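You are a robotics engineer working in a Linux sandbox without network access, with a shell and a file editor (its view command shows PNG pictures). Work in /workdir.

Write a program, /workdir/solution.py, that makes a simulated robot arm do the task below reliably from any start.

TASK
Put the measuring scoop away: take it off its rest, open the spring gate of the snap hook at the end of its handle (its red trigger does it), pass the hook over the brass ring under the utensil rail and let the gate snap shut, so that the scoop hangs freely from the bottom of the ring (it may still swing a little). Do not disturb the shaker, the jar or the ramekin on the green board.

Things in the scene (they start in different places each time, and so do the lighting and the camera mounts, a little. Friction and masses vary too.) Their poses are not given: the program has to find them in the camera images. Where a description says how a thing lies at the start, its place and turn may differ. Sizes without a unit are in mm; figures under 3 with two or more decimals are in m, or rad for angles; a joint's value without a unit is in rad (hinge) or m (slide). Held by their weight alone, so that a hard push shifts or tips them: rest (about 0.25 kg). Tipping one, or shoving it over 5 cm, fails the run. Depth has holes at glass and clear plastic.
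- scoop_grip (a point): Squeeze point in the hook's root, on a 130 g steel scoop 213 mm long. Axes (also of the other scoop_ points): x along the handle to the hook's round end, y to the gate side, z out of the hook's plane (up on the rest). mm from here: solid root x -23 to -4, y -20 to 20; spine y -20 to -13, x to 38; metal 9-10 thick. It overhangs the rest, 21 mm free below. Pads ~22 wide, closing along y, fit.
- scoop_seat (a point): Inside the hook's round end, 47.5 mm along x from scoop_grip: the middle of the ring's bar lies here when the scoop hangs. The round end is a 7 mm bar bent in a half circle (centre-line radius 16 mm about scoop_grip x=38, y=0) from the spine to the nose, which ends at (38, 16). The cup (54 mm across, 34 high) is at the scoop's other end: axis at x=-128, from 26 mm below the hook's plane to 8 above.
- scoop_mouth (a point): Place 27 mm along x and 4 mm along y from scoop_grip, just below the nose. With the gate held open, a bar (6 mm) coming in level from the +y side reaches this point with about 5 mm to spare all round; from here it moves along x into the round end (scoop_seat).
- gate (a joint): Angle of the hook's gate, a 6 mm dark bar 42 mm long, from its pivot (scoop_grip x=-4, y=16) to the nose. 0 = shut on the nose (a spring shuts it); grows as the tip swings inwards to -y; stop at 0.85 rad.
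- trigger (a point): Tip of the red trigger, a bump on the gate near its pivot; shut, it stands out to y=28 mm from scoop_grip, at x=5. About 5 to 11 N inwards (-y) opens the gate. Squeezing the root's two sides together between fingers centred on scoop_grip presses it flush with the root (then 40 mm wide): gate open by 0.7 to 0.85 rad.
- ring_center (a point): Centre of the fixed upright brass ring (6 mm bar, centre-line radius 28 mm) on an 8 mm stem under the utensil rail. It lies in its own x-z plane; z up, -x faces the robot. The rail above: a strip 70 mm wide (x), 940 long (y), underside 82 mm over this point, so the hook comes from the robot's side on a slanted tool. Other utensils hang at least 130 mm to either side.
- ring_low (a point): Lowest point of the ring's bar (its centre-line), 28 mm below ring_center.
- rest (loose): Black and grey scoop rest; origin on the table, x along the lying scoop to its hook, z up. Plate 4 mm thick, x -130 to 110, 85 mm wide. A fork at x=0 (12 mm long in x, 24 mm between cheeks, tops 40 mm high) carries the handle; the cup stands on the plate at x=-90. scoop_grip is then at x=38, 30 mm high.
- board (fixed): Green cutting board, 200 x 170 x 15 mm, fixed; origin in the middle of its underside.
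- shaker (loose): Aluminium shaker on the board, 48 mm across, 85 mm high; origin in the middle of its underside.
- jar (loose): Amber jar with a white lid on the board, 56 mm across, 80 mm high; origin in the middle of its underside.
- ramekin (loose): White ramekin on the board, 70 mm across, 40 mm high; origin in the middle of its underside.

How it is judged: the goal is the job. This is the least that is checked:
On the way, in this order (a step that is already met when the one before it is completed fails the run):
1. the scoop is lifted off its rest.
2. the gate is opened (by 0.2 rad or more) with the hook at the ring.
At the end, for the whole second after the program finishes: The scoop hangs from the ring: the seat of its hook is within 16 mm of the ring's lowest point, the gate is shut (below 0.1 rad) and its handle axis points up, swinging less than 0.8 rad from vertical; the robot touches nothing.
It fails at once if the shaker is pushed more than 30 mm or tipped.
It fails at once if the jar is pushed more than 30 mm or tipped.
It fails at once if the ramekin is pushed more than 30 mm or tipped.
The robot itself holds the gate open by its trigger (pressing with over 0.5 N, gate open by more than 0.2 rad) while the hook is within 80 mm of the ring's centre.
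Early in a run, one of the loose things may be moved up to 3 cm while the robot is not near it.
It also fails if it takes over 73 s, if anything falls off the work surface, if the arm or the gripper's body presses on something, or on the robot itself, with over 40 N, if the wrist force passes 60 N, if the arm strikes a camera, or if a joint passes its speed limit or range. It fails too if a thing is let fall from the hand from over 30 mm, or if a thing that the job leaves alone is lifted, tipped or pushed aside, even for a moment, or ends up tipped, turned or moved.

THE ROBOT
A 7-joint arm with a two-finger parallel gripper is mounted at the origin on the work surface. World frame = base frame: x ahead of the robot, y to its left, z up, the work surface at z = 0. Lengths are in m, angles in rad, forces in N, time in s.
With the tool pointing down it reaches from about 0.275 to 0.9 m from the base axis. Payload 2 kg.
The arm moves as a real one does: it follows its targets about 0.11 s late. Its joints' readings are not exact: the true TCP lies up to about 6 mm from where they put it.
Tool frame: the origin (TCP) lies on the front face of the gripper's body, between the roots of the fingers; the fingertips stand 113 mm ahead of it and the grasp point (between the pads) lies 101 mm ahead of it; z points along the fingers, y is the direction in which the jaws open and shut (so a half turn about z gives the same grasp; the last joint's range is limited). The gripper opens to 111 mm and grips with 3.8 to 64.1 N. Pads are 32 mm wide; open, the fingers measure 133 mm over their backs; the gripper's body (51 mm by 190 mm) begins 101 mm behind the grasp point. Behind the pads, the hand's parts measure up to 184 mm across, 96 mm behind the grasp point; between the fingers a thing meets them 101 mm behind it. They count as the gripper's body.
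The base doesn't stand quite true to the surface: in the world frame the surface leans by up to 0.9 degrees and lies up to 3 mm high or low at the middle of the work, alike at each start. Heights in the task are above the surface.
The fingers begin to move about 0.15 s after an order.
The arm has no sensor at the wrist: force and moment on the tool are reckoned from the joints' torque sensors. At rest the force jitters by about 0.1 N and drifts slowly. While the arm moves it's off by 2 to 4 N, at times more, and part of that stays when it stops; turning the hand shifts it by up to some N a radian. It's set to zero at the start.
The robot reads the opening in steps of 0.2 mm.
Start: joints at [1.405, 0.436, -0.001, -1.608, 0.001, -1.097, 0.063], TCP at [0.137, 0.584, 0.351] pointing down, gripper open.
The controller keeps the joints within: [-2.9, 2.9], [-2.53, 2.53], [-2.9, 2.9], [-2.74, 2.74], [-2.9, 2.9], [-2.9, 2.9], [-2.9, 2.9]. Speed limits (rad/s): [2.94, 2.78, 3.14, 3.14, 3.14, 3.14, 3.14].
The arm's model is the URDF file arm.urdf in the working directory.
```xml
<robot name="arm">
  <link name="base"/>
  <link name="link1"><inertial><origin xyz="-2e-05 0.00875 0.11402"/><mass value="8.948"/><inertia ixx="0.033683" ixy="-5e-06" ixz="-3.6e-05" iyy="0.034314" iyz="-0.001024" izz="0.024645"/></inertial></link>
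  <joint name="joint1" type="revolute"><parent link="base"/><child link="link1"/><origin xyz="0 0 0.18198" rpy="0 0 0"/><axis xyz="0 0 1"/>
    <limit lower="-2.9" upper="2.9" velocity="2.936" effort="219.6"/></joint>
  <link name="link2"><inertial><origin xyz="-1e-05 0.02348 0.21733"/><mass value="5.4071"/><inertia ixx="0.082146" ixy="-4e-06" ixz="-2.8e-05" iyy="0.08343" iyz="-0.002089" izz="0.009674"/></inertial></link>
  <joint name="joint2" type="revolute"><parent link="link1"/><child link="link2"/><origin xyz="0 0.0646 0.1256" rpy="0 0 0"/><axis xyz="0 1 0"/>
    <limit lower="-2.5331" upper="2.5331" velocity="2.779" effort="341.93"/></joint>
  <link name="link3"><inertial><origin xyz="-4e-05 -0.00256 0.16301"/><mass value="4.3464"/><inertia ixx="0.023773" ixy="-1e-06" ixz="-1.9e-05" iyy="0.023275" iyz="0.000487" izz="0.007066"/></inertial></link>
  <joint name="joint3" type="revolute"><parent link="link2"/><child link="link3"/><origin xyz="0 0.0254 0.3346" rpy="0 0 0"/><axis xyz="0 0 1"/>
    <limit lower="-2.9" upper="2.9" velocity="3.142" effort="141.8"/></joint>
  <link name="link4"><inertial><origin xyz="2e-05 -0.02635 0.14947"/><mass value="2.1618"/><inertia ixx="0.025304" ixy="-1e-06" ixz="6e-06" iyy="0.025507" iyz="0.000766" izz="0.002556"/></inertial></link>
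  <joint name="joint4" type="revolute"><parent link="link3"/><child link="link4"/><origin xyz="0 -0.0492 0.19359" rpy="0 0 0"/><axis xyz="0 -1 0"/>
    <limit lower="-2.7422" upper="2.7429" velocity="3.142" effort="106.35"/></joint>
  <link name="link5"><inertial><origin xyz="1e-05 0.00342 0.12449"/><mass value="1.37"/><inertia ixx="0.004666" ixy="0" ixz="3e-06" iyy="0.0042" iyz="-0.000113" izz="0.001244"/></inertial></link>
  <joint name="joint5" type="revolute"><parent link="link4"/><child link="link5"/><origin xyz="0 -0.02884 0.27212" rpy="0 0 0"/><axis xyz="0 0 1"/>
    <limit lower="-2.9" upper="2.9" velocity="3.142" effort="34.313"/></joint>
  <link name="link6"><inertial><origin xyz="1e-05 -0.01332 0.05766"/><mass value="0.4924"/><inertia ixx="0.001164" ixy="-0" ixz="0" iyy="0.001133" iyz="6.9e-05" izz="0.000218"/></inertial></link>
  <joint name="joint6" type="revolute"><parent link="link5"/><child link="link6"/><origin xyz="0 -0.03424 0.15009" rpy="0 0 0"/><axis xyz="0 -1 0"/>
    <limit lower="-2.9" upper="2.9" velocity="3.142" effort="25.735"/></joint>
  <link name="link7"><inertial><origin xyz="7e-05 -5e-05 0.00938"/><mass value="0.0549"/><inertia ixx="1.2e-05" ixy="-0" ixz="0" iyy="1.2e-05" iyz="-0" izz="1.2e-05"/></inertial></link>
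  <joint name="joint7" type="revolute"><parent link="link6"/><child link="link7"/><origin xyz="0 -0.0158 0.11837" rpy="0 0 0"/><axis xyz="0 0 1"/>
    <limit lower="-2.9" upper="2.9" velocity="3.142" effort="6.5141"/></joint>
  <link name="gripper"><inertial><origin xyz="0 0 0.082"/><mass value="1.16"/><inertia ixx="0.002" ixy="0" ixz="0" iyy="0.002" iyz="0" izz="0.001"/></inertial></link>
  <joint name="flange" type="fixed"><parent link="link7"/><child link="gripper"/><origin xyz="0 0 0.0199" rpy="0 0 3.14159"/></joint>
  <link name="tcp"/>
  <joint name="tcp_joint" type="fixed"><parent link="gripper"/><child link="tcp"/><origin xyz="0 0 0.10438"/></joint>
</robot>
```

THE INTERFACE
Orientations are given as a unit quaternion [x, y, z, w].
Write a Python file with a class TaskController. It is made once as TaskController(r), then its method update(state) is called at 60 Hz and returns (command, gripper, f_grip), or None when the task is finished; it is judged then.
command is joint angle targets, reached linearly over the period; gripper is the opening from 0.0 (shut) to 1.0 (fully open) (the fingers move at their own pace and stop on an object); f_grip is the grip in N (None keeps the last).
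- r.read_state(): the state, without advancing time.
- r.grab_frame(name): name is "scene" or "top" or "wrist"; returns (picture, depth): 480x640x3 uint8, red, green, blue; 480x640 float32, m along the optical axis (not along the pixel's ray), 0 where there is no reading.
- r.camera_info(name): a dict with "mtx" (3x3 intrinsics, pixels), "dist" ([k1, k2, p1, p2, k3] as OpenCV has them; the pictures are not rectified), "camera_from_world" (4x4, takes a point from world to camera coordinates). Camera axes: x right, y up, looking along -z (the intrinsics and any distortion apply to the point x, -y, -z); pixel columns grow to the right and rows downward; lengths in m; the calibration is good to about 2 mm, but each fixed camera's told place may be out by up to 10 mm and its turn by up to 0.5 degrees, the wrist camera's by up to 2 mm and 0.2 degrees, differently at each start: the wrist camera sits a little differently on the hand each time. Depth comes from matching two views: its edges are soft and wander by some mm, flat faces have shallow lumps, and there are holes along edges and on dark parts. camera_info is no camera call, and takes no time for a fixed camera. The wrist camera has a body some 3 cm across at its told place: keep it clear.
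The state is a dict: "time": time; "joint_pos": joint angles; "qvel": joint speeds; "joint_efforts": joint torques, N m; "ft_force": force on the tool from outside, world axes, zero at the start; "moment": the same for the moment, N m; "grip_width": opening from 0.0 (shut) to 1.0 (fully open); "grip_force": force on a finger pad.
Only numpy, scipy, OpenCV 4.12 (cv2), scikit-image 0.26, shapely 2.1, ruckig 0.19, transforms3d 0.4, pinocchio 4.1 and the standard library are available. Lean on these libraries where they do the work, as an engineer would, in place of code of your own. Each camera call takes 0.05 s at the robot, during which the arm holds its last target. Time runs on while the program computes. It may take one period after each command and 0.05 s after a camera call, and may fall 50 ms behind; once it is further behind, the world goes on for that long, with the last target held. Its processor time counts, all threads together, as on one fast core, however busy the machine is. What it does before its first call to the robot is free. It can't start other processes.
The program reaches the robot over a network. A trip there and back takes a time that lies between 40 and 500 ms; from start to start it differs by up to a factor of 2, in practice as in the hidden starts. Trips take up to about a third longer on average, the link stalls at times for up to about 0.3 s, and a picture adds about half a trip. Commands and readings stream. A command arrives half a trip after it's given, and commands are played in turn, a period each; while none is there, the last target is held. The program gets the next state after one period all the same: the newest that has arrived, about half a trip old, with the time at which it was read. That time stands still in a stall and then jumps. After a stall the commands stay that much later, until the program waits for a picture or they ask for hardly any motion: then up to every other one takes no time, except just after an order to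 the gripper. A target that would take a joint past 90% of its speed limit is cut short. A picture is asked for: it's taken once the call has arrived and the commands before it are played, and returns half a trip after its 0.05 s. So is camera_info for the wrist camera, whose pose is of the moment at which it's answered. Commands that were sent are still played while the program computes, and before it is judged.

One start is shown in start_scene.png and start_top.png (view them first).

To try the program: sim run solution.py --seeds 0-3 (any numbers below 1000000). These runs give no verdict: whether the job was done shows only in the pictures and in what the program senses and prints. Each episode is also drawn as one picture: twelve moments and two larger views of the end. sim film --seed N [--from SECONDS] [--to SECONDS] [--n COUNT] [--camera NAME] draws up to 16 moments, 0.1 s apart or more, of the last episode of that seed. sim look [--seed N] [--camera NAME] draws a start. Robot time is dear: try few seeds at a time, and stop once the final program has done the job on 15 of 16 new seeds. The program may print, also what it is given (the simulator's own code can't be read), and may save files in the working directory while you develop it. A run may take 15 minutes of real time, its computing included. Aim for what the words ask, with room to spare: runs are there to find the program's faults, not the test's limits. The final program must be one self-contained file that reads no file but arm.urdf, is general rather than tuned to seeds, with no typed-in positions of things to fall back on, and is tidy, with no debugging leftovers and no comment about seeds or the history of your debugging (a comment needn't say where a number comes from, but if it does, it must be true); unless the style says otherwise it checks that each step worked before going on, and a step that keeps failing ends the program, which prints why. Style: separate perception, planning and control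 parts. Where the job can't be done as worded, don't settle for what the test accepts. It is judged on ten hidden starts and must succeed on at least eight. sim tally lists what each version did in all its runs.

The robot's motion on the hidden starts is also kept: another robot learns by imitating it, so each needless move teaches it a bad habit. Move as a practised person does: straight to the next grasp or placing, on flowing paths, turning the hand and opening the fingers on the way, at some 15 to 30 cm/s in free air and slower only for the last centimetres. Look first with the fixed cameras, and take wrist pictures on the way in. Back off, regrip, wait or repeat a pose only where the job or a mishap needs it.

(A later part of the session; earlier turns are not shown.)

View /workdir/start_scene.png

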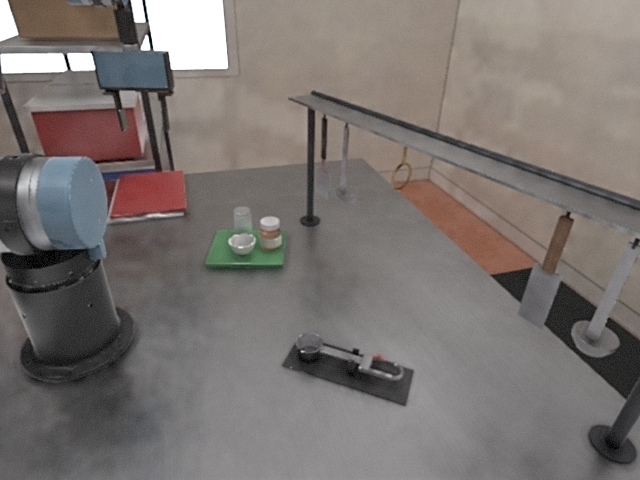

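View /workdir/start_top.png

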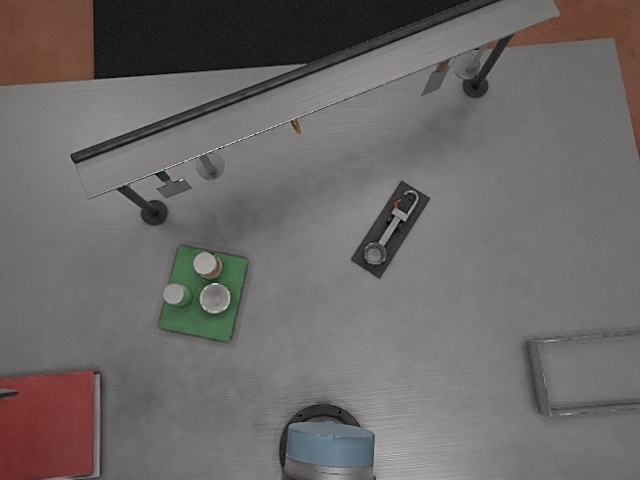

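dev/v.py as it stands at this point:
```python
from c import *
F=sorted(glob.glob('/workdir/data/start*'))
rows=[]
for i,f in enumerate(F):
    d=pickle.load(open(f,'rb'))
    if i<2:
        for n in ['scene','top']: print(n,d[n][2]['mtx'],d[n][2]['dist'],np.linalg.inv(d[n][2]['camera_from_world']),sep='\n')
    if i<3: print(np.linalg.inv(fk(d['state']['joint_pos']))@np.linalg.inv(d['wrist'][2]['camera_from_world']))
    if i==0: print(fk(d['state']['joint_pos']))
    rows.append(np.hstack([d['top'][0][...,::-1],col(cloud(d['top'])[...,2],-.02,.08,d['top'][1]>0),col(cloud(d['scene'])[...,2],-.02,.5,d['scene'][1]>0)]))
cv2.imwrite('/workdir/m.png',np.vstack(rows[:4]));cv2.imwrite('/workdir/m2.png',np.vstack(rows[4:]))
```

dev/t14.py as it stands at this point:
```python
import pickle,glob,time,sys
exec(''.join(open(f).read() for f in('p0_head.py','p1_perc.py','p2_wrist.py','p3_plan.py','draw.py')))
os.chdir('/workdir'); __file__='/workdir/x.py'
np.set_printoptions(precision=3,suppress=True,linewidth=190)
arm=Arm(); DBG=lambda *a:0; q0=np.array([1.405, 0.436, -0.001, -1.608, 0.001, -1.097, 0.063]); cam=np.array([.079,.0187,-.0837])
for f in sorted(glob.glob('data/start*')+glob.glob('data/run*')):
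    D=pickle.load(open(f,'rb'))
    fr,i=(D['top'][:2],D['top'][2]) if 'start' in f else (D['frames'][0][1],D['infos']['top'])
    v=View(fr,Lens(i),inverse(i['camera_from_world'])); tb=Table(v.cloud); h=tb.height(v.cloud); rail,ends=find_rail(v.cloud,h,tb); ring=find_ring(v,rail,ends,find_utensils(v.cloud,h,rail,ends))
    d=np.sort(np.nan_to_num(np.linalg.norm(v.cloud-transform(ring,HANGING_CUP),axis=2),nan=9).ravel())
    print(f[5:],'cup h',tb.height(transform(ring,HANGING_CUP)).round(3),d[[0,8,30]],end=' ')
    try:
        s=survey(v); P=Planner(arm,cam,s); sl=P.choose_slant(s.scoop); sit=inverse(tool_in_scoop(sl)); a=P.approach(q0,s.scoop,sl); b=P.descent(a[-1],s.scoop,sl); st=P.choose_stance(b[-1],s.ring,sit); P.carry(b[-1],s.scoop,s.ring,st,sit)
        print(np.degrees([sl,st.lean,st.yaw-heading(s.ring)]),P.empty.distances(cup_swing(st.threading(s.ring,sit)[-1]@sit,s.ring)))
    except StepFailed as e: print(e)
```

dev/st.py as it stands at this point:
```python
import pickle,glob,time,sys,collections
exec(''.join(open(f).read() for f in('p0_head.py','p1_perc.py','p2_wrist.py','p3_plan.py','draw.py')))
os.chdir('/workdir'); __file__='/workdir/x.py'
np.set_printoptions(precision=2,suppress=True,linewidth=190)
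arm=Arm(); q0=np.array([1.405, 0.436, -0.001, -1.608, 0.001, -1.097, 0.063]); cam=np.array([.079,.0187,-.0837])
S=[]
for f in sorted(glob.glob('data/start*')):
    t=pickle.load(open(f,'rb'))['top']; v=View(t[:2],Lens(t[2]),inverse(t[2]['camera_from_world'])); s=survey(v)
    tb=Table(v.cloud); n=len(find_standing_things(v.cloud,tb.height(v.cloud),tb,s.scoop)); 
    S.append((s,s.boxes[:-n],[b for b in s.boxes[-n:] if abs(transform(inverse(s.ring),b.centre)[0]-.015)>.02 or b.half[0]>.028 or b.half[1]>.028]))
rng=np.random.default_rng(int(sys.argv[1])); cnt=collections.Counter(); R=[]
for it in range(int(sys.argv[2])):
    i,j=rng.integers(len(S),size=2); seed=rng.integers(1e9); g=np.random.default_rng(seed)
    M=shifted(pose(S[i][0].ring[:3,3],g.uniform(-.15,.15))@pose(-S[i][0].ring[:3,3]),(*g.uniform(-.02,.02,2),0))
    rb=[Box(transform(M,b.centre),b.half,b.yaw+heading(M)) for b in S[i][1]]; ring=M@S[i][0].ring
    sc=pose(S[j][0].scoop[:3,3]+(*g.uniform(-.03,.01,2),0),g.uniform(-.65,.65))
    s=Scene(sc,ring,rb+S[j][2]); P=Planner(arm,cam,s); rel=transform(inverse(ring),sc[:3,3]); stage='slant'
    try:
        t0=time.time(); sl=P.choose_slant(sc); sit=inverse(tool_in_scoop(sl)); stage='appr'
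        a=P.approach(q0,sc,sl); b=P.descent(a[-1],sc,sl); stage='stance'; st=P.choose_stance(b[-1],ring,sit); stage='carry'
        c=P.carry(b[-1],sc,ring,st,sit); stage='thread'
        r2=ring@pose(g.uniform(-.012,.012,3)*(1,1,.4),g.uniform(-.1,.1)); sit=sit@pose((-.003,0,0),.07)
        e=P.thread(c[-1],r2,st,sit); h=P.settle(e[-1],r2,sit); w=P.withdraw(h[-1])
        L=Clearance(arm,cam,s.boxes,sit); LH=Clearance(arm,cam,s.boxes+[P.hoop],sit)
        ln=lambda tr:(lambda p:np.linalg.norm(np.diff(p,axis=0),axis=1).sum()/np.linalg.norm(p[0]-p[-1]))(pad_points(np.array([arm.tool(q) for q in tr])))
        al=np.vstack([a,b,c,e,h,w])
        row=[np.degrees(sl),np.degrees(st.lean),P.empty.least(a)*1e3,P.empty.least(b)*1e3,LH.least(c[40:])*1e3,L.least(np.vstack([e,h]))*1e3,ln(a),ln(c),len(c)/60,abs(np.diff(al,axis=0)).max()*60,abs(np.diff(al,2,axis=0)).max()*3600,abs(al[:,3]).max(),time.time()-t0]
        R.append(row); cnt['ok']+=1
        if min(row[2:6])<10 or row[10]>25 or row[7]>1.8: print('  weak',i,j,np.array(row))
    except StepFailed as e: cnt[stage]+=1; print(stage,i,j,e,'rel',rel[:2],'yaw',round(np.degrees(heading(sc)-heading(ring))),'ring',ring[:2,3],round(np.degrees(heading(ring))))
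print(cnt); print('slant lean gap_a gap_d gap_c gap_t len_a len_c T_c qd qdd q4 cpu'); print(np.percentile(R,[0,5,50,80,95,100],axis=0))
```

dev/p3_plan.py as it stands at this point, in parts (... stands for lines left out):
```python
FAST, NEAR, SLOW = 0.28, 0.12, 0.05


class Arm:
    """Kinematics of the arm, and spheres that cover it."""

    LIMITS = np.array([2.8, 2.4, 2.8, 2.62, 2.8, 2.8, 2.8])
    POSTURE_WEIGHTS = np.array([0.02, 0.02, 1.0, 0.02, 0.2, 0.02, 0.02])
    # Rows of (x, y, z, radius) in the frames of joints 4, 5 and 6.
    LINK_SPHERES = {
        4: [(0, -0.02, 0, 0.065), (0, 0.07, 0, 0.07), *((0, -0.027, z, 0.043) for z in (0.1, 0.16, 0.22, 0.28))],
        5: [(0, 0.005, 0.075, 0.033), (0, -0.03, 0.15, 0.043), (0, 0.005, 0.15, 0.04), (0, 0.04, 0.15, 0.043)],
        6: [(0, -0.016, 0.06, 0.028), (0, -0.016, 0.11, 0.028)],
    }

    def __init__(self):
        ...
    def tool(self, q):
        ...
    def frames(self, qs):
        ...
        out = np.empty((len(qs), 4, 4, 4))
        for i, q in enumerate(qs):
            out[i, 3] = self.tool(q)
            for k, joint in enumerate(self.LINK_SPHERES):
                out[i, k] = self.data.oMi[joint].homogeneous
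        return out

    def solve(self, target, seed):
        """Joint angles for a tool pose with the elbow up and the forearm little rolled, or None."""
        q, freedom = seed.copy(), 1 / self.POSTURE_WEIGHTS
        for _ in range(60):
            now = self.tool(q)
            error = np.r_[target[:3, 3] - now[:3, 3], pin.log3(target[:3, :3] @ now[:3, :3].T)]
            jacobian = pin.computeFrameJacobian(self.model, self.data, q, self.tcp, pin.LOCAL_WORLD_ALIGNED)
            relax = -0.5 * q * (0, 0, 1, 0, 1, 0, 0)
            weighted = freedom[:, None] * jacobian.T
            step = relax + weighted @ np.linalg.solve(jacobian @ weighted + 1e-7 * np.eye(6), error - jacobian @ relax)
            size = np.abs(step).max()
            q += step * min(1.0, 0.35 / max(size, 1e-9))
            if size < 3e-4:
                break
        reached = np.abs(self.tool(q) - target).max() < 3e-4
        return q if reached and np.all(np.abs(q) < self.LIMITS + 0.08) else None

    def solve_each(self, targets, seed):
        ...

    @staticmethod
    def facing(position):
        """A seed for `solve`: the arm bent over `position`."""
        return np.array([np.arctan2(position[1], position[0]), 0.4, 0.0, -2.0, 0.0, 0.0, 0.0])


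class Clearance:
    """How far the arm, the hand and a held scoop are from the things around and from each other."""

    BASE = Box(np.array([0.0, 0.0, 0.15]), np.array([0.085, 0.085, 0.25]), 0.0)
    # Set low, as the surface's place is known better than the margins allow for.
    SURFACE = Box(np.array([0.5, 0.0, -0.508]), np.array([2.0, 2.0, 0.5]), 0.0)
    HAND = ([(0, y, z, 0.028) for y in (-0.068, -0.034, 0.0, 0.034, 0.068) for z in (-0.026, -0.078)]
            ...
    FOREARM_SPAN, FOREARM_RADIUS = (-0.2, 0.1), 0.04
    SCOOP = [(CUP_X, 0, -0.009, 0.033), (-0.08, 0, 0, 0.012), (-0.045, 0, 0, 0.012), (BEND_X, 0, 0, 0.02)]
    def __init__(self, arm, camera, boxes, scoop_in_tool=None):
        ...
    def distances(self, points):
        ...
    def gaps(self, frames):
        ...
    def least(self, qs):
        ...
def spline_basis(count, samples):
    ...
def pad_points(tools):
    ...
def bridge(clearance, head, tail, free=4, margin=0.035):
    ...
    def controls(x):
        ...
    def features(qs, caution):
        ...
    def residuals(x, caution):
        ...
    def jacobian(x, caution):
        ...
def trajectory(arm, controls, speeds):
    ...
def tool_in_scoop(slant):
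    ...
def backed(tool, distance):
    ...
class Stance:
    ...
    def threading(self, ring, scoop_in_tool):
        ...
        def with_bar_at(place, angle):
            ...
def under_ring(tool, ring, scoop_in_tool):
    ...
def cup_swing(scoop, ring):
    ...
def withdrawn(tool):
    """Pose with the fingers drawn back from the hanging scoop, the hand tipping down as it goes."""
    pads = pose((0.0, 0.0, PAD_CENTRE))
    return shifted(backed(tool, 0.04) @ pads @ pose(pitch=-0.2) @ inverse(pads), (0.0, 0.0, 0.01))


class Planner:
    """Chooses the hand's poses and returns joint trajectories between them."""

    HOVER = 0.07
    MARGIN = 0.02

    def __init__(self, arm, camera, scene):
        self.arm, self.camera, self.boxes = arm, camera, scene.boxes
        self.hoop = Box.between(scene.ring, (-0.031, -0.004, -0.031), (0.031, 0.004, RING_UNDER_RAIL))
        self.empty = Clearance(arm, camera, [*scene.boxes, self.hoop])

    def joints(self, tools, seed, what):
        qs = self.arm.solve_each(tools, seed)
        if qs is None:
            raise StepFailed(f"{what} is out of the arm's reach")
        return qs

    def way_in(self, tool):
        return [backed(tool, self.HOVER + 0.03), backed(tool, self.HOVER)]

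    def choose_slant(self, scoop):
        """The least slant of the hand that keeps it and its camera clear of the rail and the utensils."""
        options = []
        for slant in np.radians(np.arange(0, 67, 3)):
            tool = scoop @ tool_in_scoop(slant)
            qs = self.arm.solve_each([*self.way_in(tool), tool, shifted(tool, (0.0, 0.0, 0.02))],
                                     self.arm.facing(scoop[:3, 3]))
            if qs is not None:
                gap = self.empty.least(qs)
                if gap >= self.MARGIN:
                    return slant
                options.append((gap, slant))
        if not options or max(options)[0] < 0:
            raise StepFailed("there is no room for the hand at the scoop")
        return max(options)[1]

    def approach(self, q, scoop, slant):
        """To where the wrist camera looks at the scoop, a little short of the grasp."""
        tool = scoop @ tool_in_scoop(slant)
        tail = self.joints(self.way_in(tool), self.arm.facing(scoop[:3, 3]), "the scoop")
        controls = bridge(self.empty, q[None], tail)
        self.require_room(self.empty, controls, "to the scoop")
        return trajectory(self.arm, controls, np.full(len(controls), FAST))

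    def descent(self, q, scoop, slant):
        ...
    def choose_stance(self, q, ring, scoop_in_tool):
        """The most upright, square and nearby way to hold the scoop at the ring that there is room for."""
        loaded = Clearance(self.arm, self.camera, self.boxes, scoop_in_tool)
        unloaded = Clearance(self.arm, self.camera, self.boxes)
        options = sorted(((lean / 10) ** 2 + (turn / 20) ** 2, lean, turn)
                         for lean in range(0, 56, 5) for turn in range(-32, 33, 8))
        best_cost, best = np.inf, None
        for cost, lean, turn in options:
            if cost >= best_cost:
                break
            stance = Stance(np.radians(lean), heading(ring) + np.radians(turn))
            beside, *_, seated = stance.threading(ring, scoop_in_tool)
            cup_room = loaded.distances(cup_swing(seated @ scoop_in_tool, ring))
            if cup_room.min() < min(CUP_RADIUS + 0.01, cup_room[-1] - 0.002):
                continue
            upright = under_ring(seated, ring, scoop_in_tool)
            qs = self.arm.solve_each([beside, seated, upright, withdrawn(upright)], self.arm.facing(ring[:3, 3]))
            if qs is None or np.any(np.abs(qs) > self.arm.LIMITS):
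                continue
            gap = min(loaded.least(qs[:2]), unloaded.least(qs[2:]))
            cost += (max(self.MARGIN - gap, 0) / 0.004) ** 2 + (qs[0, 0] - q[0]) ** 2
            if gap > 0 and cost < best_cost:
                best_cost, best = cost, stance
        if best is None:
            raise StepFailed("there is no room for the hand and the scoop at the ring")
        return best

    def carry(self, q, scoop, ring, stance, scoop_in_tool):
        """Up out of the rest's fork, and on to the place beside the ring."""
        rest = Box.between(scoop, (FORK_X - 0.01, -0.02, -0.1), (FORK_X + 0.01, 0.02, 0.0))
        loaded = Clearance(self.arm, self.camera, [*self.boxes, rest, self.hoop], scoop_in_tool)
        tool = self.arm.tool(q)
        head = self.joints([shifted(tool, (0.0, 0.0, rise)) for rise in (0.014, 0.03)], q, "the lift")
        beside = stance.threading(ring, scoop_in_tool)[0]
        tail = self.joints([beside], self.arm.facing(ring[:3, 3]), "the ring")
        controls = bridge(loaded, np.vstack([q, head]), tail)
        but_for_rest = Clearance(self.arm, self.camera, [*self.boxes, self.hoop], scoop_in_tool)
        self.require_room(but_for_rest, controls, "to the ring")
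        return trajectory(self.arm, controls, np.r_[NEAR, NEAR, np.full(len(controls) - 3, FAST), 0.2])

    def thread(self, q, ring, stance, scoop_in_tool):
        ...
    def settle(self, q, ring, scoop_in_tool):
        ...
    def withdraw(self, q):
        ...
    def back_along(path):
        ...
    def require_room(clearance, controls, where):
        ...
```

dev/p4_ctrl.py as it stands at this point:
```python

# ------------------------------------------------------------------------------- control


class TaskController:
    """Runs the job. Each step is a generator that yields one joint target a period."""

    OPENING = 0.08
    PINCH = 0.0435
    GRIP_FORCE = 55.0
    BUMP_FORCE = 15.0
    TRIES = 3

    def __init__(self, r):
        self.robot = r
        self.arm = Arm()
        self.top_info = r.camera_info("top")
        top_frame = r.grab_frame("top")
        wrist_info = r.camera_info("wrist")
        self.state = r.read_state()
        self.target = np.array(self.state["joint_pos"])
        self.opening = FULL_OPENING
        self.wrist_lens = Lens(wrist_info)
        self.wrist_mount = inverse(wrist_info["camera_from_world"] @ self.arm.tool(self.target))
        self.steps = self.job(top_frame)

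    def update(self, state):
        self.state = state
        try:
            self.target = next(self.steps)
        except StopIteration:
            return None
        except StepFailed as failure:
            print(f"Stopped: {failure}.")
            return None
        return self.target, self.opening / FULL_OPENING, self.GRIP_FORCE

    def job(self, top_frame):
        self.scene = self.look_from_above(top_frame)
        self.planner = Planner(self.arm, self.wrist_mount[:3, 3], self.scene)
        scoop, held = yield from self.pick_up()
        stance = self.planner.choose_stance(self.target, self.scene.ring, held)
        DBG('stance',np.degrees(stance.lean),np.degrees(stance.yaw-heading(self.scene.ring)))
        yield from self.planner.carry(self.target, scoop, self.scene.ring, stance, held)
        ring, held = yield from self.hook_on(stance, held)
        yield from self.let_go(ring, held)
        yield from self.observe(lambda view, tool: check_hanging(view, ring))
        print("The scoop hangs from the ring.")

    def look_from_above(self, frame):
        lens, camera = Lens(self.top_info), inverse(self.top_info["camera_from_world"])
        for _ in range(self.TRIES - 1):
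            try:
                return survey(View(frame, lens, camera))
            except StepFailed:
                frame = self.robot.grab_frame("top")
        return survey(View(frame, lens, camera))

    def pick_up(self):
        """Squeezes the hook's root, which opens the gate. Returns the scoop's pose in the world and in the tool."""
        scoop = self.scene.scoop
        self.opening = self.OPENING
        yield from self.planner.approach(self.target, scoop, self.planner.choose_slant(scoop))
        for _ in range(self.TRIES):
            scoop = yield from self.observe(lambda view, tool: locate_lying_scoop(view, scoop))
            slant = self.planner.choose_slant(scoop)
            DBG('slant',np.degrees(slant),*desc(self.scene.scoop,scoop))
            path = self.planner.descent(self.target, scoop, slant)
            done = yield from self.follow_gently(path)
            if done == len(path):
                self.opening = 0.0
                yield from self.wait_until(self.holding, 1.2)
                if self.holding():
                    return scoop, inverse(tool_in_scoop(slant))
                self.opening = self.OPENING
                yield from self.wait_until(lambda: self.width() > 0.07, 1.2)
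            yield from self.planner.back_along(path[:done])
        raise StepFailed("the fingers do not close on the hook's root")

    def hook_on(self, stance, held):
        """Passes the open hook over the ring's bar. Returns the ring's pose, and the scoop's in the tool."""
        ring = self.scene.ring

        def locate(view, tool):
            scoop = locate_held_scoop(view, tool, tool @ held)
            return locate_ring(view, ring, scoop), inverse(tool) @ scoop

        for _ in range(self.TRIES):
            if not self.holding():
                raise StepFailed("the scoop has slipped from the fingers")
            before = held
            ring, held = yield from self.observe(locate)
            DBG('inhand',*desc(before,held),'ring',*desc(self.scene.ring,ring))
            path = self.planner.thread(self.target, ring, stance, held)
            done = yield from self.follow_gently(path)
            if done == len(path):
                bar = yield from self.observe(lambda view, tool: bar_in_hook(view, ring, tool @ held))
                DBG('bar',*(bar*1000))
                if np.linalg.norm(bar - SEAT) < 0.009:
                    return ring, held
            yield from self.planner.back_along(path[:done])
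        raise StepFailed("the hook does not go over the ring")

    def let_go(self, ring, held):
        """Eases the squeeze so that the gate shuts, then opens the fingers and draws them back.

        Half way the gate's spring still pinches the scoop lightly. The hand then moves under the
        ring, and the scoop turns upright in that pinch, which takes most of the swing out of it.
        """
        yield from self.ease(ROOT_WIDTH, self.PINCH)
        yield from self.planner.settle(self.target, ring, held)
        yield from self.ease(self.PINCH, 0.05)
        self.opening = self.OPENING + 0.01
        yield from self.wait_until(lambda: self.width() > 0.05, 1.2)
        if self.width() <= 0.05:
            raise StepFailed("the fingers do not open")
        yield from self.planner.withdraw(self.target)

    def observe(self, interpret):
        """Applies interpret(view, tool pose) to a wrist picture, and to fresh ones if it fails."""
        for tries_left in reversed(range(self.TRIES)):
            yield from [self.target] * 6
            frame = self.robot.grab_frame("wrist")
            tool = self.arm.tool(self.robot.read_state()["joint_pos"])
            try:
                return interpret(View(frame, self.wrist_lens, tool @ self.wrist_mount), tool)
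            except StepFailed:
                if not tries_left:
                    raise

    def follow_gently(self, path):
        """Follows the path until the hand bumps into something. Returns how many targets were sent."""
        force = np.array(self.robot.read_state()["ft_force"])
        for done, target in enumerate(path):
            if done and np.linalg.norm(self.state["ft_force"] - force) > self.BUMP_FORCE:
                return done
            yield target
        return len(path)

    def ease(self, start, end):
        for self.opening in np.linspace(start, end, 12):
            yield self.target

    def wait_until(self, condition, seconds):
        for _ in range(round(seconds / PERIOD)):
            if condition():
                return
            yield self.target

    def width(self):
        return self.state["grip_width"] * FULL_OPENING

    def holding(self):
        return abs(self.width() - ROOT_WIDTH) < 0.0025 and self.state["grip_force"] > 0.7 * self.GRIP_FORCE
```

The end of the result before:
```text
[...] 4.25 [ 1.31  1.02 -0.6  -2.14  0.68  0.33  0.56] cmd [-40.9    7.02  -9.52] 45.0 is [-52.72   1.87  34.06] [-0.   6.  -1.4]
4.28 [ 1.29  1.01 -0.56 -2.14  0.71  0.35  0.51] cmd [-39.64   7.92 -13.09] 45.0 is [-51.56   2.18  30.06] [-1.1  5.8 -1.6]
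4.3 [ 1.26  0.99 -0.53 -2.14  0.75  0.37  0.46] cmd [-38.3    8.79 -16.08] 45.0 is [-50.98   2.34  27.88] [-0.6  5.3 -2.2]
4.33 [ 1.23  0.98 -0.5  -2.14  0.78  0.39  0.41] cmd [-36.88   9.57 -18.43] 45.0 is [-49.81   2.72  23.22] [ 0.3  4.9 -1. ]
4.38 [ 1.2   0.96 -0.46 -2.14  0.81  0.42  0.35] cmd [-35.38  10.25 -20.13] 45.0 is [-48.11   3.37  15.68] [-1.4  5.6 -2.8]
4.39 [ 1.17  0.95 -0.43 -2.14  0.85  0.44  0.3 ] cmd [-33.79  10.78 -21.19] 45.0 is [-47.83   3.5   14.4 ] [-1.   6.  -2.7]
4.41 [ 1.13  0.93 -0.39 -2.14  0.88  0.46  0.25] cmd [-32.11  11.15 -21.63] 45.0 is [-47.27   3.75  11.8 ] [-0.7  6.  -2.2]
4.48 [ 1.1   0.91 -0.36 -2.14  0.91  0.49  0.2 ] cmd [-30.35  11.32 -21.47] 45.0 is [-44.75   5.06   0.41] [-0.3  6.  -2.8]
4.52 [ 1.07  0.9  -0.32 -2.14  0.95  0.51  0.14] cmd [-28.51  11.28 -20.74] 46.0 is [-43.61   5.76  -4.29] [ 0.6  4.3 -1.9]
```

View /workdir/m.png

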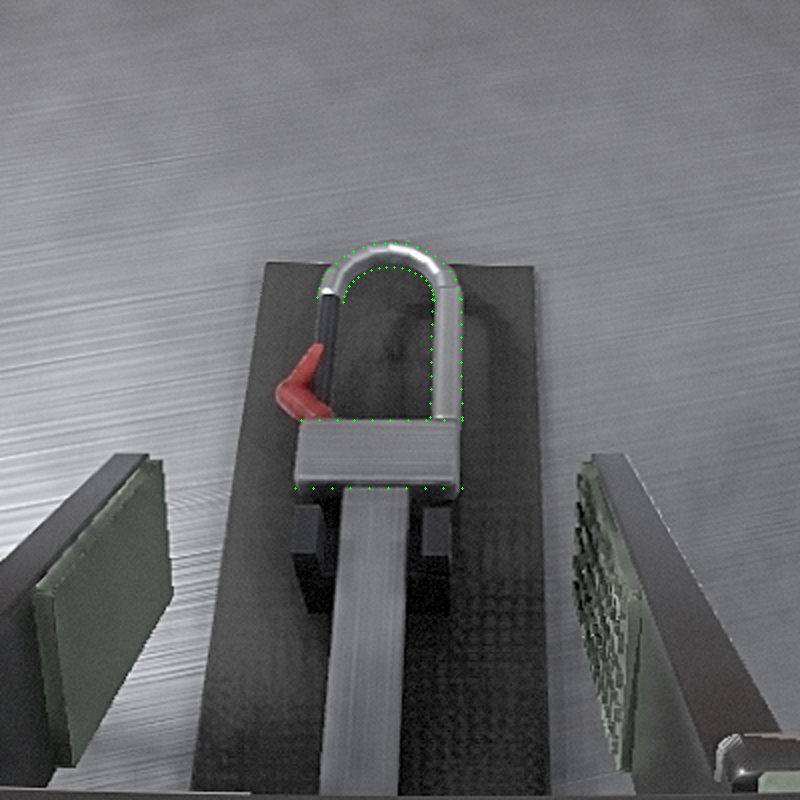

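```bash
cd /workdir/dev; export OMP_NUM_THREADS=1; sed '/^cv2.imwrite/,$d' t18.py > t19.py; cat >> t19.py <<'E'
P=Planner(arm,D['mount'][:3,3],s); tool=s.scoop@tool_in_scoop(np.radians(48))
_t=arm.tool; H=[]
def tt(q): H.append(q.copy()); return _t(q)
arm.tool=tt
q=arm.facing(sc[:3,3])
for d in (.1,.07,.04,.02,0):
    H.clear(); q=arm.solve(backed(tool,d),q); print(d,len(H),q)
    if d==.1: print(np.array(H[:16]))
E
python3 t19.py
```

```text
    dbg ridge 0.119 0.005 0.063 0.051 0.064 0.069 z 0.148 0.127 0.139 0.126
    dbg lying 0.875 0.714
[[ 0.98  0.21  0.01  0.55]
 [-0.21  0.98  0.    0.24]
 [-0.01 -0.    1.    0.03]
 [ 0.    0.    0.    1.  ]] [ 0.7 -0.  -0.1  0.   0.2  0. ]
0.1 13 [ 1.65  1.12 -0.91 -2.19  0.26  0.12  1.15]
[[ 0.41  0.4   0.   -2.    0.    0.    0.  ]
 [ 0.76  0.46 -0.34 -2.05  0.02  0.12  0.17]
 [ 1.04  0.55 -0.58 -2.07  0.37  0.18  0.05]
 [ 1.31  0.7  -0.76 -2.12  0.72  0.24  0.04]
 [ 1.55  0.93 -0.86 -2.15  1.07  0.21  0.13]
 [ 1.6   1.04 -0.9  -2.11  1.18  0.06  0.15]
 [ 1.63  1.08 -0.91 -2.12  0.87  0.05  0.5 ]
 [ 1.64  1.09 -0.89 -2.16  0.54  0.08  0.85]
 [ 1.64  1.11 -0.9  -2.19  0.31  0.11  1.1 ]
 [ 1.65  1.12 -0.91 -2.19  0.27  0.12  1.15]
 [ 1.65  1.12 -0.91 -2.19  0.26  0.12  1.15]
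 [ 1.65  1.12 -0.91 -2.19  0.26  0.12  1.15]
 [ 1.65  1.12 -0.91 -2.19  0.26  0.12  1.15]]
0.07 8 [ 1.56  1.13 -0.86 -2.16  0.38  0.16  1.01]
0.04 12 [ 1.48  1.13 -0.8  -2.12  0.52  0.2   0.84]
0.02 52 [ 0.81  0.74 -0.   -2.15  1.26  0.72 -0.33]
0 7 [ 0.79  0.78 -0.01 -2.13  1.21  0.72 -0.3 ]
```

```bash
cd /workdir/dev; export OMP_NUM_THREADS=1; cp p3_plan.py p3_old.txt; python3 - <<'E'
s=open('p3_plan.py').read()
a=s.index('    def solve(self'); b=s.index('class Clearance')
s=s[:a]+'''    def solve(self, target, seed, weights=1.0, relaxing=0.0):
        """Joint angles for a tool pose, near `seed`, or None. `relaxing` draws joints towards zero."""
        q, freedom = seed.copy(), np.ones(7) / weights
        for _ in range(60):
            now = self.tool(q)
            error = np.r_[target[:3, 3] - now[:3, 3], pin.log3(target[:3, :3] @ now[:3, :3].T)]
            jacobian = pin.computeFrameJacobian(self.model, self.data, q, self.tcp, pin.LOCAL_WORLD_ALIGNED)
            relax = -relaxing * q
            weighted = freedom[:, None] * jacobian.T
            damping = (1e-7 + 0.05 * freedom.max() * error @ error) * np.eye(6)
            step = relax + weighted @ np.linalg.solve(jacobian @ weighted + damping, error - jacobian @ relax)
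            size = np.abs(step).max()
            q += step * min(1.0, 0.35 / max(size, 1e-9))
            if size < 3e-4:
                break
        reached = np.abs(self.tool(q) - target).max() < 3e-4
        return q if reached and np.all(np.abs(q) < self.LIMITS + 0.08) else None

    def solve_each(self, targets, q=None):
        """Joint angles for tool poses in a row, or None if one is out of reach.

        The posture is carried on from `q` with the least motion, so that the hand keeps to its path
        between the poses. Without `q` it starts with the elbow up and the forearm little rolled.
        """
        if q is None:
            facing = np.array([np.arctan2(targets[0][1, 3], targets[0][0, 3]), 0.4, 0.0, -2.0, 0.0, 0.0, 0.0])
            q = self.solve(targets[0], facing, self.POSTURE_WEIGHTS, self.POSTURE_RELAXING)
        qs = []
        for target in targets:
            q = None if q is None else self.solve(target, q)
            qs.append(q)
        return None if q is None else np.array(qs)


'''+s[b:]
s=s.replace('''0.2, 0.02, 0.02])
''','''0.2, 0.02, 0.02])
    POSTURE_RELAXING = np.array([0.0, 0.0, 0.5, 0.0, 0.5, 0.0, 0.0])
''',1)
s=s.replace('''shifted(tool, (0.0, 0.0, 0.02))],
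                                     self.arm.facing(scoop[:3, 3]))''','''shifted(tool, (0.0, 0.0, 0.02))])''')
s=s.replace('''withdrawn(upright)], self.arm.facing(ring[:3, 3]))''','''withdrawn(upright)])''')
s=s.replace('''self.arm.facing(scoop[:3, 3]), "the scoop"''','''None, "the scoop"''').replace('''self.arm.facing(ring[:3, 3]), "the ring"''','''None, "the ring"''')
s=s.replace('''    def joints(self, tools, seed, what):
        qs = self.arm.solve_each(tools, seed)''','''    def joints(self, tools, q, what):
        qs = self.arm.solve_each(tools, q)''')
assert 'facing(' not in s
open('p3_plan.py','w').write(s)
t=open('st.py').read()
t=t.replace("        row=[","""        def dev(tr):
            p=pad_points(np.array([arm.tool(q) for q in tr])); u=(p[-1]-p[0])/np.linalg.norm(p[-1]-p[0]); return np.linalg.norm(np.cross(p-p[0],u),axis=1).max()*1e3
        row=[""").replace("time.time()-t0]","time.time()-t0,dev(b),dev(h),dev(w),dev(e),dev(c[:22]),abs(b[:,2]).max(),abs(w[:,2]).max(),abs(np.diff(al,axis=0)).sum()]").replace("q4 cpu'","q4 cpu dev_b dev_h dev_w dev_e dev_lift q3b q3w travel'")
open('st.py','w').write(t)
open('st_old.py','w').write(t.replace("'p3_plan.py'","'p3_old.txt'"))
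E
for v in st_old st; do echo $v; python3 $v.py 5 400 | grep -v -e ridge -e weak -e "^slant [0-9]"; done
```

```text
st_old
stance 8 7 there is no room for the hand and the scoop at the ring rel [ 0.  -0.2] yaw 45 ring [ 0.56 -0.06] -11
Counter({'ok': 367, 'slant': 32, 'stance': 1})
slant lean gap_a gap_d gap_c gap_t len_a len_c T_c qd qdd q4 cpu dev_b dev_h dev_w dev_e dev_lift q3b q3w travel
[[ 0.    0.   13.62 -0.46 12.54 -2.25  1.    1.05  2.12  1.29  3.47  2.33  0.08  0.31  0.01  0.51 11.74  0.06  0.    0.    8.33]
 [ 0.    0.   28.82 20.48 17.11 16.95  1.    1.08  2.46  1.52  4.5   2.41  0.09  0.33  0.01  2.06 15.49  0.19  0.    0.    9.57]
 [ 0.    0.   47.76 23.9  25.6  60.99  1.01  1.13  2.7   1.57  5.73  2.59  0.12  0.41  0.01  2.62 17.11  0.45  0.    0.03 11.88]
 [24.    5.   82.38 24.29 27.25 65.89  1.01  1.17  2.87  1.58  6.96  2.62  0.16  0.49  0.03  3.22 17.83  0.66  0.07  0.08 14.56]
 [48.   30.   94.03 24.89 28.78 68.52  1.02  1.22  3.02  1.59  9.81  2.63  0.22  0.86  0.42  3.91 18.43  1.09  0.22  0.12 18.89]
 [66.   50.   94.89 25.13 30.04 69.58  1.02  1.33  3.37  1.59 29.39  2.66  0.27 35.31  1.86  6.27 20.67  1.73  0.75  0.22 23.55]]
st
Counter({'ok': 368, 'slant': 32})
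slant lean gap_a gap_d gap_c gap_t len_a len_c T_c qd qdd q4 cpu dev_b dev_h dev_w dev_e dev_lift q3b q3w travel
[[ 0.    0.   13.62 -2.64 12.09 -2.25  1.    1.04  2.22  1.28  3.71  2.33  0.08  0.31  0.01  0.04 13.59  0.05  0.    0.04  8.47]
 [ 0.    0.   28.45 20.31 17.14 15.83  1.    1.08  2.45  1.51  4.41  2.41  0.1   0.33  0.01  0.25 15.49  0.18  0.    0.06  9.6 ]
 [ 0.    0.   47.49 23.89 25.6  61.18  1.01  1.13  2.7   1.57  5.76  2.58  0.12  0.41  0.01  1.89 17.11  0.45  0.    0.12 11.87]
 [24.    5.   82.26 24.26 27.25 65.88  1.01  1.17  2.85  1.58  7.04  2.62  0.16  0.48  0.02  2.23 17.85  0.66  0.07  0.2  14.37]
 [48.   28.25 94.03 24.89 28.74 68.58  1.02  1.21  3.    1.59 10.55  2.63  0.21  0.67  0.28  2.46 18.42  1.07  0.19  0.27 18.2 ]
 [66.   45.   94.89 25.13 30.28 69.48  1.02  1.38  3.33  1.6  32.52  2.66  0.27  1.44  0.99  5.1  20.69  1.77  0.5   0.32 23.18]]
```

```bash
cd /workdir/dev; export OMP_NUM_THREADS=1; python3 - <<'E'
t=open('st.py').read()
t=t.replace("a=P.approach(q0,sc,sl); b=P.descent(a[-1],sc,sl);","""a=P.approach(q0,sc,sl); sl0=sl
        an=g.uniform(0,6.28); rr=g.choice([.012,.035]); sc=shifted(sc,(rr*np.cos(an),rr*np.sin(an),0))@pose(yaw=g.uniform(-.08,.08)); stage='slant2'; sl=P.choose_slant(sc); sit=inverse(tool_in_scoop(sl))
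        b=P.descent(a[-1],sc,sl);""")
t=t.replace("        row=[","""        def hand_gap(tr,pts):
            m=9
            for q in tr[::3]:
                p=transform(inverse(arm.tool(q))@sc,pts); p[:,1]=abs(p[:,1])
                for c_,h_ in (((0,.046,.056),(.016,.006,.057)),((0,0,-.052),(.0255,.095,.052))):
                    d=np.abs(p-c_)-h_; m=min(m,(np.linalg.norm(np.maximum(d,0),axis=1)+np.minimum(d.max(1),0)).min())
            return m*1e3
        def grid(x0,x1,y0,y1,z): return np.array([(x,y,z) for x in np.linspace(x0,x1,8) for y in np.linspace(y0,y1,12)])
        an=np.linspace(0,6.28,40); rest=np.vstack([grid(-.044,-.032,-.02,.02,.01),grid(-.168,.072,-.042,.042,-.026)])
        pts=np.vstack([np.c_[-.128+.027*np.cos(an),.027*np.sin(an),0*an+.008],grid(-.1,-.02,-.008,.008,.005),grid(-.023,.055,-.02,.02,.005),[(.005,.028,.003)],rest])
        cup=np.vstack([np.c_[-.128+.027*np.cos(an),.027*np.sin(an),0*an+z] for z in(.008,-.026)])
        low=min(transform(inverse(sc)@arm.tool(q)@sit,cup)[:,2].min() for q in c[25::3])+.026
        fork=min(np.linalg.norm(np.maximum(np.abs(transform(inverse(sc)@arm.tool(q)@sit,cup)-(-.038,0,-.01))-(.006,.02,.02),0),axis=1).min() for q in c[::3])
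        row=[""").replace("abs(np.diff(al,axis=0)).sum()]","abs(np.diff(al,axis=0)).sum(),hand_gap(a,pts),hand_gap(b,pts),low*1e3,fork*1e3,np.degrees(abs(sl-sl0)),len(b)/60]").replace("travel'","travel hand_a hand_b cuplow fork dslant T_b'")
t=t.replace("if min(row[2:6])<10 or row[10]>25 or row[7]>1.8:","if min(row[2:6])<3 or min(row[-6:-2])<3:")
open('st3.py','w').write(t)
E
python3 st3.py 6 400 | grep -v -e ridge -e "^slant [0-9]"
```

```text
  weak 15 5 [66.   40.   22.9  21.84 23.51 21.78  1.01  1.08  2.55  1.58  8.67  2.62  0.25  8.63  0.49  0.48 15.5   0.88  0.06  0.19 18.84  2.84  6.6  20.08 35.29  0.    0.97]
slant2 13 3 the scoop is out of the arm's reach rel [-0.06 -0.29] yaw 21 ring [0.57 0.08] -7
  weak 7 1 [66.   40.   15.06 15.06 25.34 36.05  1.    1.16  3.1   1.59  3.83  2.63  0.24  9.35  0.38  0.25 16.45  0.92  0.05  0.13 17.54  5.23 -0.2  21.88 28.37  0.    1.12]
  weak 7 4 [45.   25.   48.01 20.6  23.82 23.82  1.    1.16  3.28  1.59 12.72  2.62  0.24  9.53  0.18  0.11 16.37  0.61  0.22  0.11 20.38 -0.47 -0.68 24.   43.56 21.    1.08]
  weak 8 13 [36.   15.   52.63  0.01 26.78 20.27  1.01  1.2   2.47  1.49 17.02  2.6   0.22  5.12  0.06  0.15 17.15  0.71  0.05  0.18 16.77 35.54 11.89 25.37 59.64  0.    1.13]
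slant2 5 15 there is no room for the hand at the scoop rel [-0.01  0.39] yaw 9 ring [ 0.63 -0.04] 9
  weak 15 13 [18.    0.   51.09 -8.26 26.57 53.76  1.01  1.12  2.53  1.59 47.71  2.63  0.2  30.87  0.01  0.44 16.37  0.71  0.28  0.23 20.36  4.   -5.67 22.71 59.68 48.    1.8 ]
slant2 15 7 there is no room for the hand at the scoop rel [-0.06 -0.2 ] yaw 71 ring [ 0.67 -0.11] -32
  weak 7 1 [51.   25.   41.61 23.51 28.58 26.32  1.    1.1   2.93  1.59  5.6   2.63  0.21 10.64  0.13  0.28 15.69  0.66  0.04  0.2  17.85  4.33 -3.01 23.87 36.9  15.    1.12]
  weak 12 13 [60.   45.   36.48 22.89 20.98 22.58  1.    1.12  2.27  1.55 19.8   2.63  0.28 10.14  1.    0.58 13.94  1.33  0.09  0.21 16.01 10.23  0.43 21.29 59.7   0.    1.13]
  weak 1 9 [42.   15.   23.49 -0.96 15.86 16.96  1.03  1.14  2.42  1.57 10.06  2.52  0.23 53.19  0.12  0.63 14.6   0.69  0.77  0.27 17.05 48.65 -4.31 23.93 46.38 33.    1.68]
slant2 12 14 there is no room for the hand at the scoop rel [-0.02 -0.27] yaw 11 ring [ 0.6  -0.02] -12
  weak 7 9 [36.   20.   22.02 16.47 16.8  23.8   1.    1.17  2.38  1.57 28.78  2.52  0.22 16.36  0.24  0.07 15.54  0.03  0.11  0.21 17.07 -0.37 -1.57 24.69 58.37 30.    1.25]
stance 13 2 there is no room for the hand and the scoop at the ring rel [-0.01 -0.25] yaw 10 ring [0.58 0.08] -18
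Counter({'ok': 373, 'slant': 22, 'slant2': 4, 'stance': 1})
slant lean gap_a gap_d gap_c gap_t len_a len_c T_c qd qdd q4 cpu dev_b dev_h dev_w dev_e dev_lift q3b q3w travel hand_a hand_b cuplow fork dslant T_b
[[ 0.    0.   15.06 -8.26  7.79  5.34  1.    1.04  2.07  1.41  3.44  2.34  0.09  1.31  0.01  0.06 12.08  0.03  0.    0.03  8.66 -0.47 -5.67 16.8  20.55  0.    0.97]
 [ 0.    0.   28.28 20.41 17.25 14.7   1.    1.08  2.43  1.5   4.15  2.42  0.11  2.57  0.01  0.19 15.52  0.2   0.    0.06  9.37 17.09  6.77 22.54 35.54  0.    1.08]
 [ 0.    0.   45.67 23.9  25.6  60.73  1.01  1.13  2.72  1.57  5.77  2.59  0.14  5.84  0.01  1.92 17.03  0.47  0.02  0.11 12.11 49.12 11.94 24.28 53.56  0.    1.12]
 [21.    5.   80.75 24.36 26.77 65.68  1.01  1.16  2.88  1.58  7.41  2.62  0.18 10.19  0.02  2.27 17.76  0.68  0.08  0.2  14.93 53.   12.   24.85 59.64  6.    1.17]
 [52.2  30.   94.03 24.89 28.33 68.48  1.02  1.22  3.07  1.59 12.97  2.63  0.24 10.82  0.29  2.5  18.42  1.06  0.21  0.28 18.5  54.55 12.   25.46 59.71 12.    1.18]
 [66.   50.   94.89 25.13 30.12 70.32  1.03  1.34  3.28  1.6  47.71  2.67  0.32 53.19  1.    2.93 20.64  1.75  0.77  0.34 20.57 56.14 12.   27.24 59.75 48.    1.8 ]]
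```

```bash
cd /workdir/dev; export OMP_NUM_THREADS=1; python3 - <<'E'
s=open('p3_plan.py').read()
a=s.index('    def way_in('); b=s.index('    def approach(')
s=s[:a]+'''    def way_in(self, tool):
        raised = shifted(tool, (0.0, 0.0, 0.012))
        return [backed(raised, self.HOVER + 0.03), backed(raised, self.HOVER)]

    def choose_slant(self, scoop, wanted=0.0):
        """The hand's slant nearest to `wanted` that keeps it and its camera clear of the rail and the utensils."""
        options = []
        for slant in sorted(np.radians(np.arange(0, 67, 3)), key=lambda slant: abs(slant - wanted)):
            tool = scoop @ tool_in_scoop(slant)
            qs = self.arm.solve_each([*self.way_in(tool), tool, shifted(tool, (0.0, 0.0, 0.02))])
            gap = -np.inf if qs is None else self.empty.least(qs)
            if gap >= self.MARGIN:
                return slant
            if gap > 0:
                options.append((gap - 0.015 * abs(slant - wanted), slant))
        if not options:
            raise StepFailed("there is no room for the hand at the scoop")
        return max(options)[1]

'''+s[b:]
s=s.replace("HOVER = 0.07","HOVER = 0.06")
open('p3_plan.py','w').write(s)
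s=open('p4_ctrl.py').read()
s=s.replace('''        yield from self.planner.approach(self.target, scoop, self.planner.choose_slant(scoop))
''','''        slant = self.planner.choose_slant(scoop)
        yield from self.planner.approach(self.target, scoop, slant)
''').replace('''            slant = self.planner.choose_slant(scoop)
            DBG''','''            slant = self.planner.choose_slant(scoop, slant)
            DBG''')
open('p4_ctrl.py','w').write(s)
E
sed -i "s/stage='slant2'; sl=P.choose_slant(sc)/stage='slant2'; sl=P.choose_slant(sc,sl)/" st3.py; python3 st3.py 6 400 | grep -v -e ridge -e "^slant [0-9]"; python3 t14.py | cut -c1-130
```

```text
slant2 13 3 the scoop is out of the arm's reach rel [-0.06 -0.29] yaw 21 ring [0.57 0.08] -7
  weak 7 1 [66.   40.    7.68  7.68 25.34 36.05  1.01  1.16  3.1   1.59  3.73  2.63  0.25 11.12  0.38  0.25 16.45  0.92  0.04  0.13 17.82  6.92  1.23 21.81 28.27  0.    1.1 ]
  weak 8 13 [36.   15.   43.7   0.01 25.59 20.27  1.01  1.26  2.63  1.43 12.6   2.62  0.33  4.35  0.06  0.15 17.15  0.83  0.04  0.18 17.77 36.76 11.9  25.65 59.69  3.    1.13]
slant2 5 15 there is no room for the hand at the scoop rel [-0.01  0.39] yaw 9 ring [ 0.63 -0.04] 9
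  weak 15 13 [66.   40.   51.54 22.61 20.59 31.21  1.    1.13  2.05  1.55 14.89  2.63  0.29  9.79  0.6   0.49 13.69  0.2   0.13  0.24 15.84 12.24  0.82 25.09 55.06  0.    1.17]
slant2 15 7 there is no room for the hand at the scoop rel [-0.06 -0.2 ] yaw 71 ring [ 0.67 -0.11] -32
  weak 7 1 [66.   40.   33.31 22.84 25.34 19.47  1.    1.12  2.9   1.6   5.57  2.63  0.23 13.01  0.39  0.26 15.45  0.71  0.04  0.14 17.67  6.91 -0.34 24.08 36.2   0.    1.12]
  weak 2 13 [24.    5.   31.17  2.83 27.75 36.81  1.01  1.26  3.2   1.57  8.23  2.53  0.27  5.58  0.01  0.59 16.49  0.82  0.2   0.11 17.71 52.12 11.91 23.46 59.74  6.    1.2 ]
  weak 1 9 [42.   15.   23.67 -0.52 15.86 16.96  1.02  1.14  2.43  1.57 12.26  2.52  0.22 52.4   0.12  0.63 14.6   0.72  0.77  0.27 17.28 50.42 -3.98 23.78 44.55 33.    1.68]
slant2 12 14 there is no room for the hand at the scoop rel [-0.02 -0.27] yaw 11 ring [ 0.6  -0.02] -12
slant2 7 9 the scoop is out of the arm's reach rel [0.04 0.05] yaw -30 ring [0.53 0.1 ] 14
stance 13 2 there is no room for the hand and the scoop at the ring rel [-0.01 -0.25] yaw 10 ring [0.58 0.08] -18
Counter({'ok': 372, 'slant': 22, 'slant2': 5, 'stance': 1})
slant lean gap_a gap_d gap_c gap_t len_a len_c T_c qd qdd q4 cpu dev_b dev_h dev_w dev_e dev_lift q3b q3w travel hand_a hand_b cuplow fork dslant T_b
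[[ 0.    0.    7.68 -0.52  7.79  5.34  1.    1.03  1.97  1.31  3.44  2.34  0.1   0.7   0.01  0.08 11.42  0.04  0.    0.05  8.66  6.91 -3.98 17.9  20.55  0.    0.98]
 [ 0.    0.   27.03 20.85 17.25 15.64  1.    1.07  2.42  1.5   4.11  2.42  0.11  2.9   0.01  0.2  15.47  0.2   0.    0.06  9.41 23.62  6.82 22.59 35.48  0.    1.08]
 [ 0.    0.   42.78 23.95 25.6  60.5   1.01  1.13  2.72  1.57  5.84  2.59  0.14  6.08  0.01  1.88 17.    0.47  0.02  0.12 12.12 51.12 11.93 24.33 53.35  0.    1.13]
 [26.4   5.   80.8  24.38 27.02 65.62  1.01  1.16  2.88  1.58  7.39  2.62  0.19 10.22  0.03  2.25 17.77  0.71  0.08  0.2  15.01 55.   12.   24.9  59.58  0.    1.18]
 [60.   40.   96.03 24.89 28.33 68.48  1.02  1.21  3.07  1.59 13.75  2.63  0.26 12.06  0.4   2.45 18.42  1.06  0.23  0.28 18.27 56.4  12.   25.5  59.71  6.    1.18]
 [66.   50.   96.89 25.13 30.12 70.32  1.03  1.35  3.3   1.6  23.6   2.66  0.33 52.4   1.05  2.87 20.64  1.71  0.83  0.34 21.13 58.03 12.   27.11 59.75 33.    1.68]]
run_1799220953242094685.pkl cup h 0.09 [0.059 0.069 0.087] [0. 0. 0.] [0.097 0.097 0.097 0.097 0.097 0.097 0.097 0.097]
run_1799220954626488678.pkl cup h 0.091 [0.041 0.054 0.077] [54. 35. 32.] [0.131 0.123 0.115 0.109 0.104 0.1   0.098 0.097]
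run_1799221308863757042.pkl cup h 0.088 [0.048 0.058 0.082] [0. 0. 0.] [0.095 0.095 0.095 0.095 0.095 0.095 0.095 0.095]
run_1799221309701396150.pkl cup h 0.091 [0.041 0.054 0.077] [54. 35. 32.] [0.131 0.123 0.115 0.109 0.104 0.1   0.098 0.097]
run_1799221309781795160.pkl cup h 0.091 [0.054 0.07  0.086] [36. 20. -8.] [0.11  0.107 0.104 0.102 0.1   0.099 0.098 0.098]
run_1799221310484870187.pkl cup h 0.091 [0.032 0.071 0.087] [ 63.  40. -32.] [0.143 0.132 0.122 0.114 0.107 0.102 0.1   0.099]
run_1799221501283469259.pkl cup h 0.091 [0.061 0.07  0.083] [ 66.  40. -24.] [0.085 0.079 0.073 0.065 0.059 0.058 0.064 0.073]
run_1799221508164914803.pkl cup h 0.089 [0.014 0.018 0.023] something stands under the ring, so the scoop cannot hang freely witho
run_1799221508180801557.pkl cup h 0.089 [0.041 0.053 0.074] [18.  5. -8.] [0.049 0.05  0.051 0.053 0.054 0.055 0.057 0.058]
run_1799221508648735684.pkl cup h 0.091 [0.032 0.071 0.087] [ 63.  40. -32.] [0.143 0.132 0.122 0.114 0.107 0.102 0.1   0.099]
run_1799221596760863261.pkl cup h 0.091 [0.061 0.07  0.083] [ 66.  40. -24.] [0.085 0.079 0.073 0.065 0.059 0.058 0.064 0.073]
run_1799221791929900075.pkl cup h 0.091 [0.061 0.07  0.083] [ 66.  40. -24.] [0.085 0.079 0.073 0.065 0.059 0.058 0.064 0.073]
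run_1799222163729008648.pkl cup h 0.09 [0.064 0.073 0.087] [0. 5. 0.] [0.098 0.098 0.098 0.098 0.098 0.098 0.098 0.098]
run_1799222307509833448.pkl cup h 0.091 [0.032 0.071 0.087] [ 63.  40. -32.] [0.143 0.132 0.122 0.114 0.107 0.102 0.1   0.099]
run_1799222307865878569.pkl cup h 0.09 [0.064 0.073 0.087] [0. 5. 0.] [0.098 0.098 0.098 0.098 0.098 0.098 0.098 0.098]
run_1799222396926068788.pkl cup h 0.088 [0.068 0.085 0.086] [ 48.  20. -24.] [0.108 0.105 0.102 0.1   0.098 0.097 0.096 0.096]
start_1799220075370441816.pkl cup h 0.091 [0.089 0.09  0.091] [0. 0. 0.] [0.098 0.098 0.098 0.098 0.098 0.098 0.098 0.098]
start_1799220075416827775.pkl cup h 0.09 [0.038 0.071 0.085] [0. 0. 0.] [0.096 0.096 0.096 0.096 0.096 0.096 0.096 0.096]
start_1799220075427176241.pkl cup h 0.089 [0.039 0.054 0.085] [0. 0. 0.] [0.095 0.095 0.095 0.095 0.095 0.095 0.095 0.095]
start_1799220075456713585.pkl cup h 0.09 [0.061 0.08  0.087] [0. 0. 0.] [0.097 0.097 0.097 0.097 0.097 0.097 0.097 0.097]
start_1799220078084413040.pkl cup h 0.092 [0.029 0.045 0.076] [ 12.   0. -16.] [0.099 0.099 0.099 0.099 0.099 0.099 0.099 0.099]
start_1799220078212961542.pkl cup h 0.09 [0.032 0.043 0.077] [ 6.  0. 16.] [0.098 0.098 0.098 0.098 0.098 0.098 0.098 0.098]
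start_1799220078472672869.pkl cup h 0.088 [0.079 0.082 0.084] [0. 0. 0.] [0.095 0.095 0.095 0.095 0.095 0.095 0.095 0.095]
start_1799220078560405790.pkl cup h 0.088 [0.018 0.043 0.077] [ 9.  0. 24.] [0.082 0.082 0.082 0.082 0.082 0.082 0.082 0.082]
start_1799220328976218668.pkl cup h 0.091 [0.05  0.062 0.083] [54. 35. 32.] [0.131 0.123 0.115 0.109 0.104 0.1   0.098 0.097]
start_1799220329000827464.pkl cup h 0.091 [0.053 0.063 0.078] [ 66.  45. -32.] [0.154 0.141 0.129 0.118 0.109 0.103 0.1   0.099]
start_1799220329015098506.pkl cup h 0.09 [0.03  0.047 0.069] [ 30.  10. -32.] [0.101 0.101 0.1   0.099 0.099 0.099 0.099 0.099]
start_1799220329036018767.pkl cup h 0.09 [0.055 0.087 0.089] [33. 10.  8.] [0.099 0.098 0.097 0.097 0.096 0.096 0.096 0.096]
start_1799220330900494645.pkl cup h 0.092 [0.03  0.061 0.081] [27. 10. -8.] [0.101 0.101 0.1   0.099 0.099 0.099 0.098 0.098]
start_1799220330922593568.pkl cup h 0.089 [0.03  0.053 0.084] there is no room for the hand at the scoop
start_1799220330946428663.pkl cup h 0.09 [0.067 0.085 0.087] [9. 0. 8.] [0.097 0.097 0.097 0.097 0.097 0.097 0.097 0.097]
start_1799220330959593233.pkl cup h 0.09 [0.076 0.086 0.088] [0. 0. 0.] [0.097 0.097 0.097 0.097 0.097 0.097 0.097 0.097]
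```

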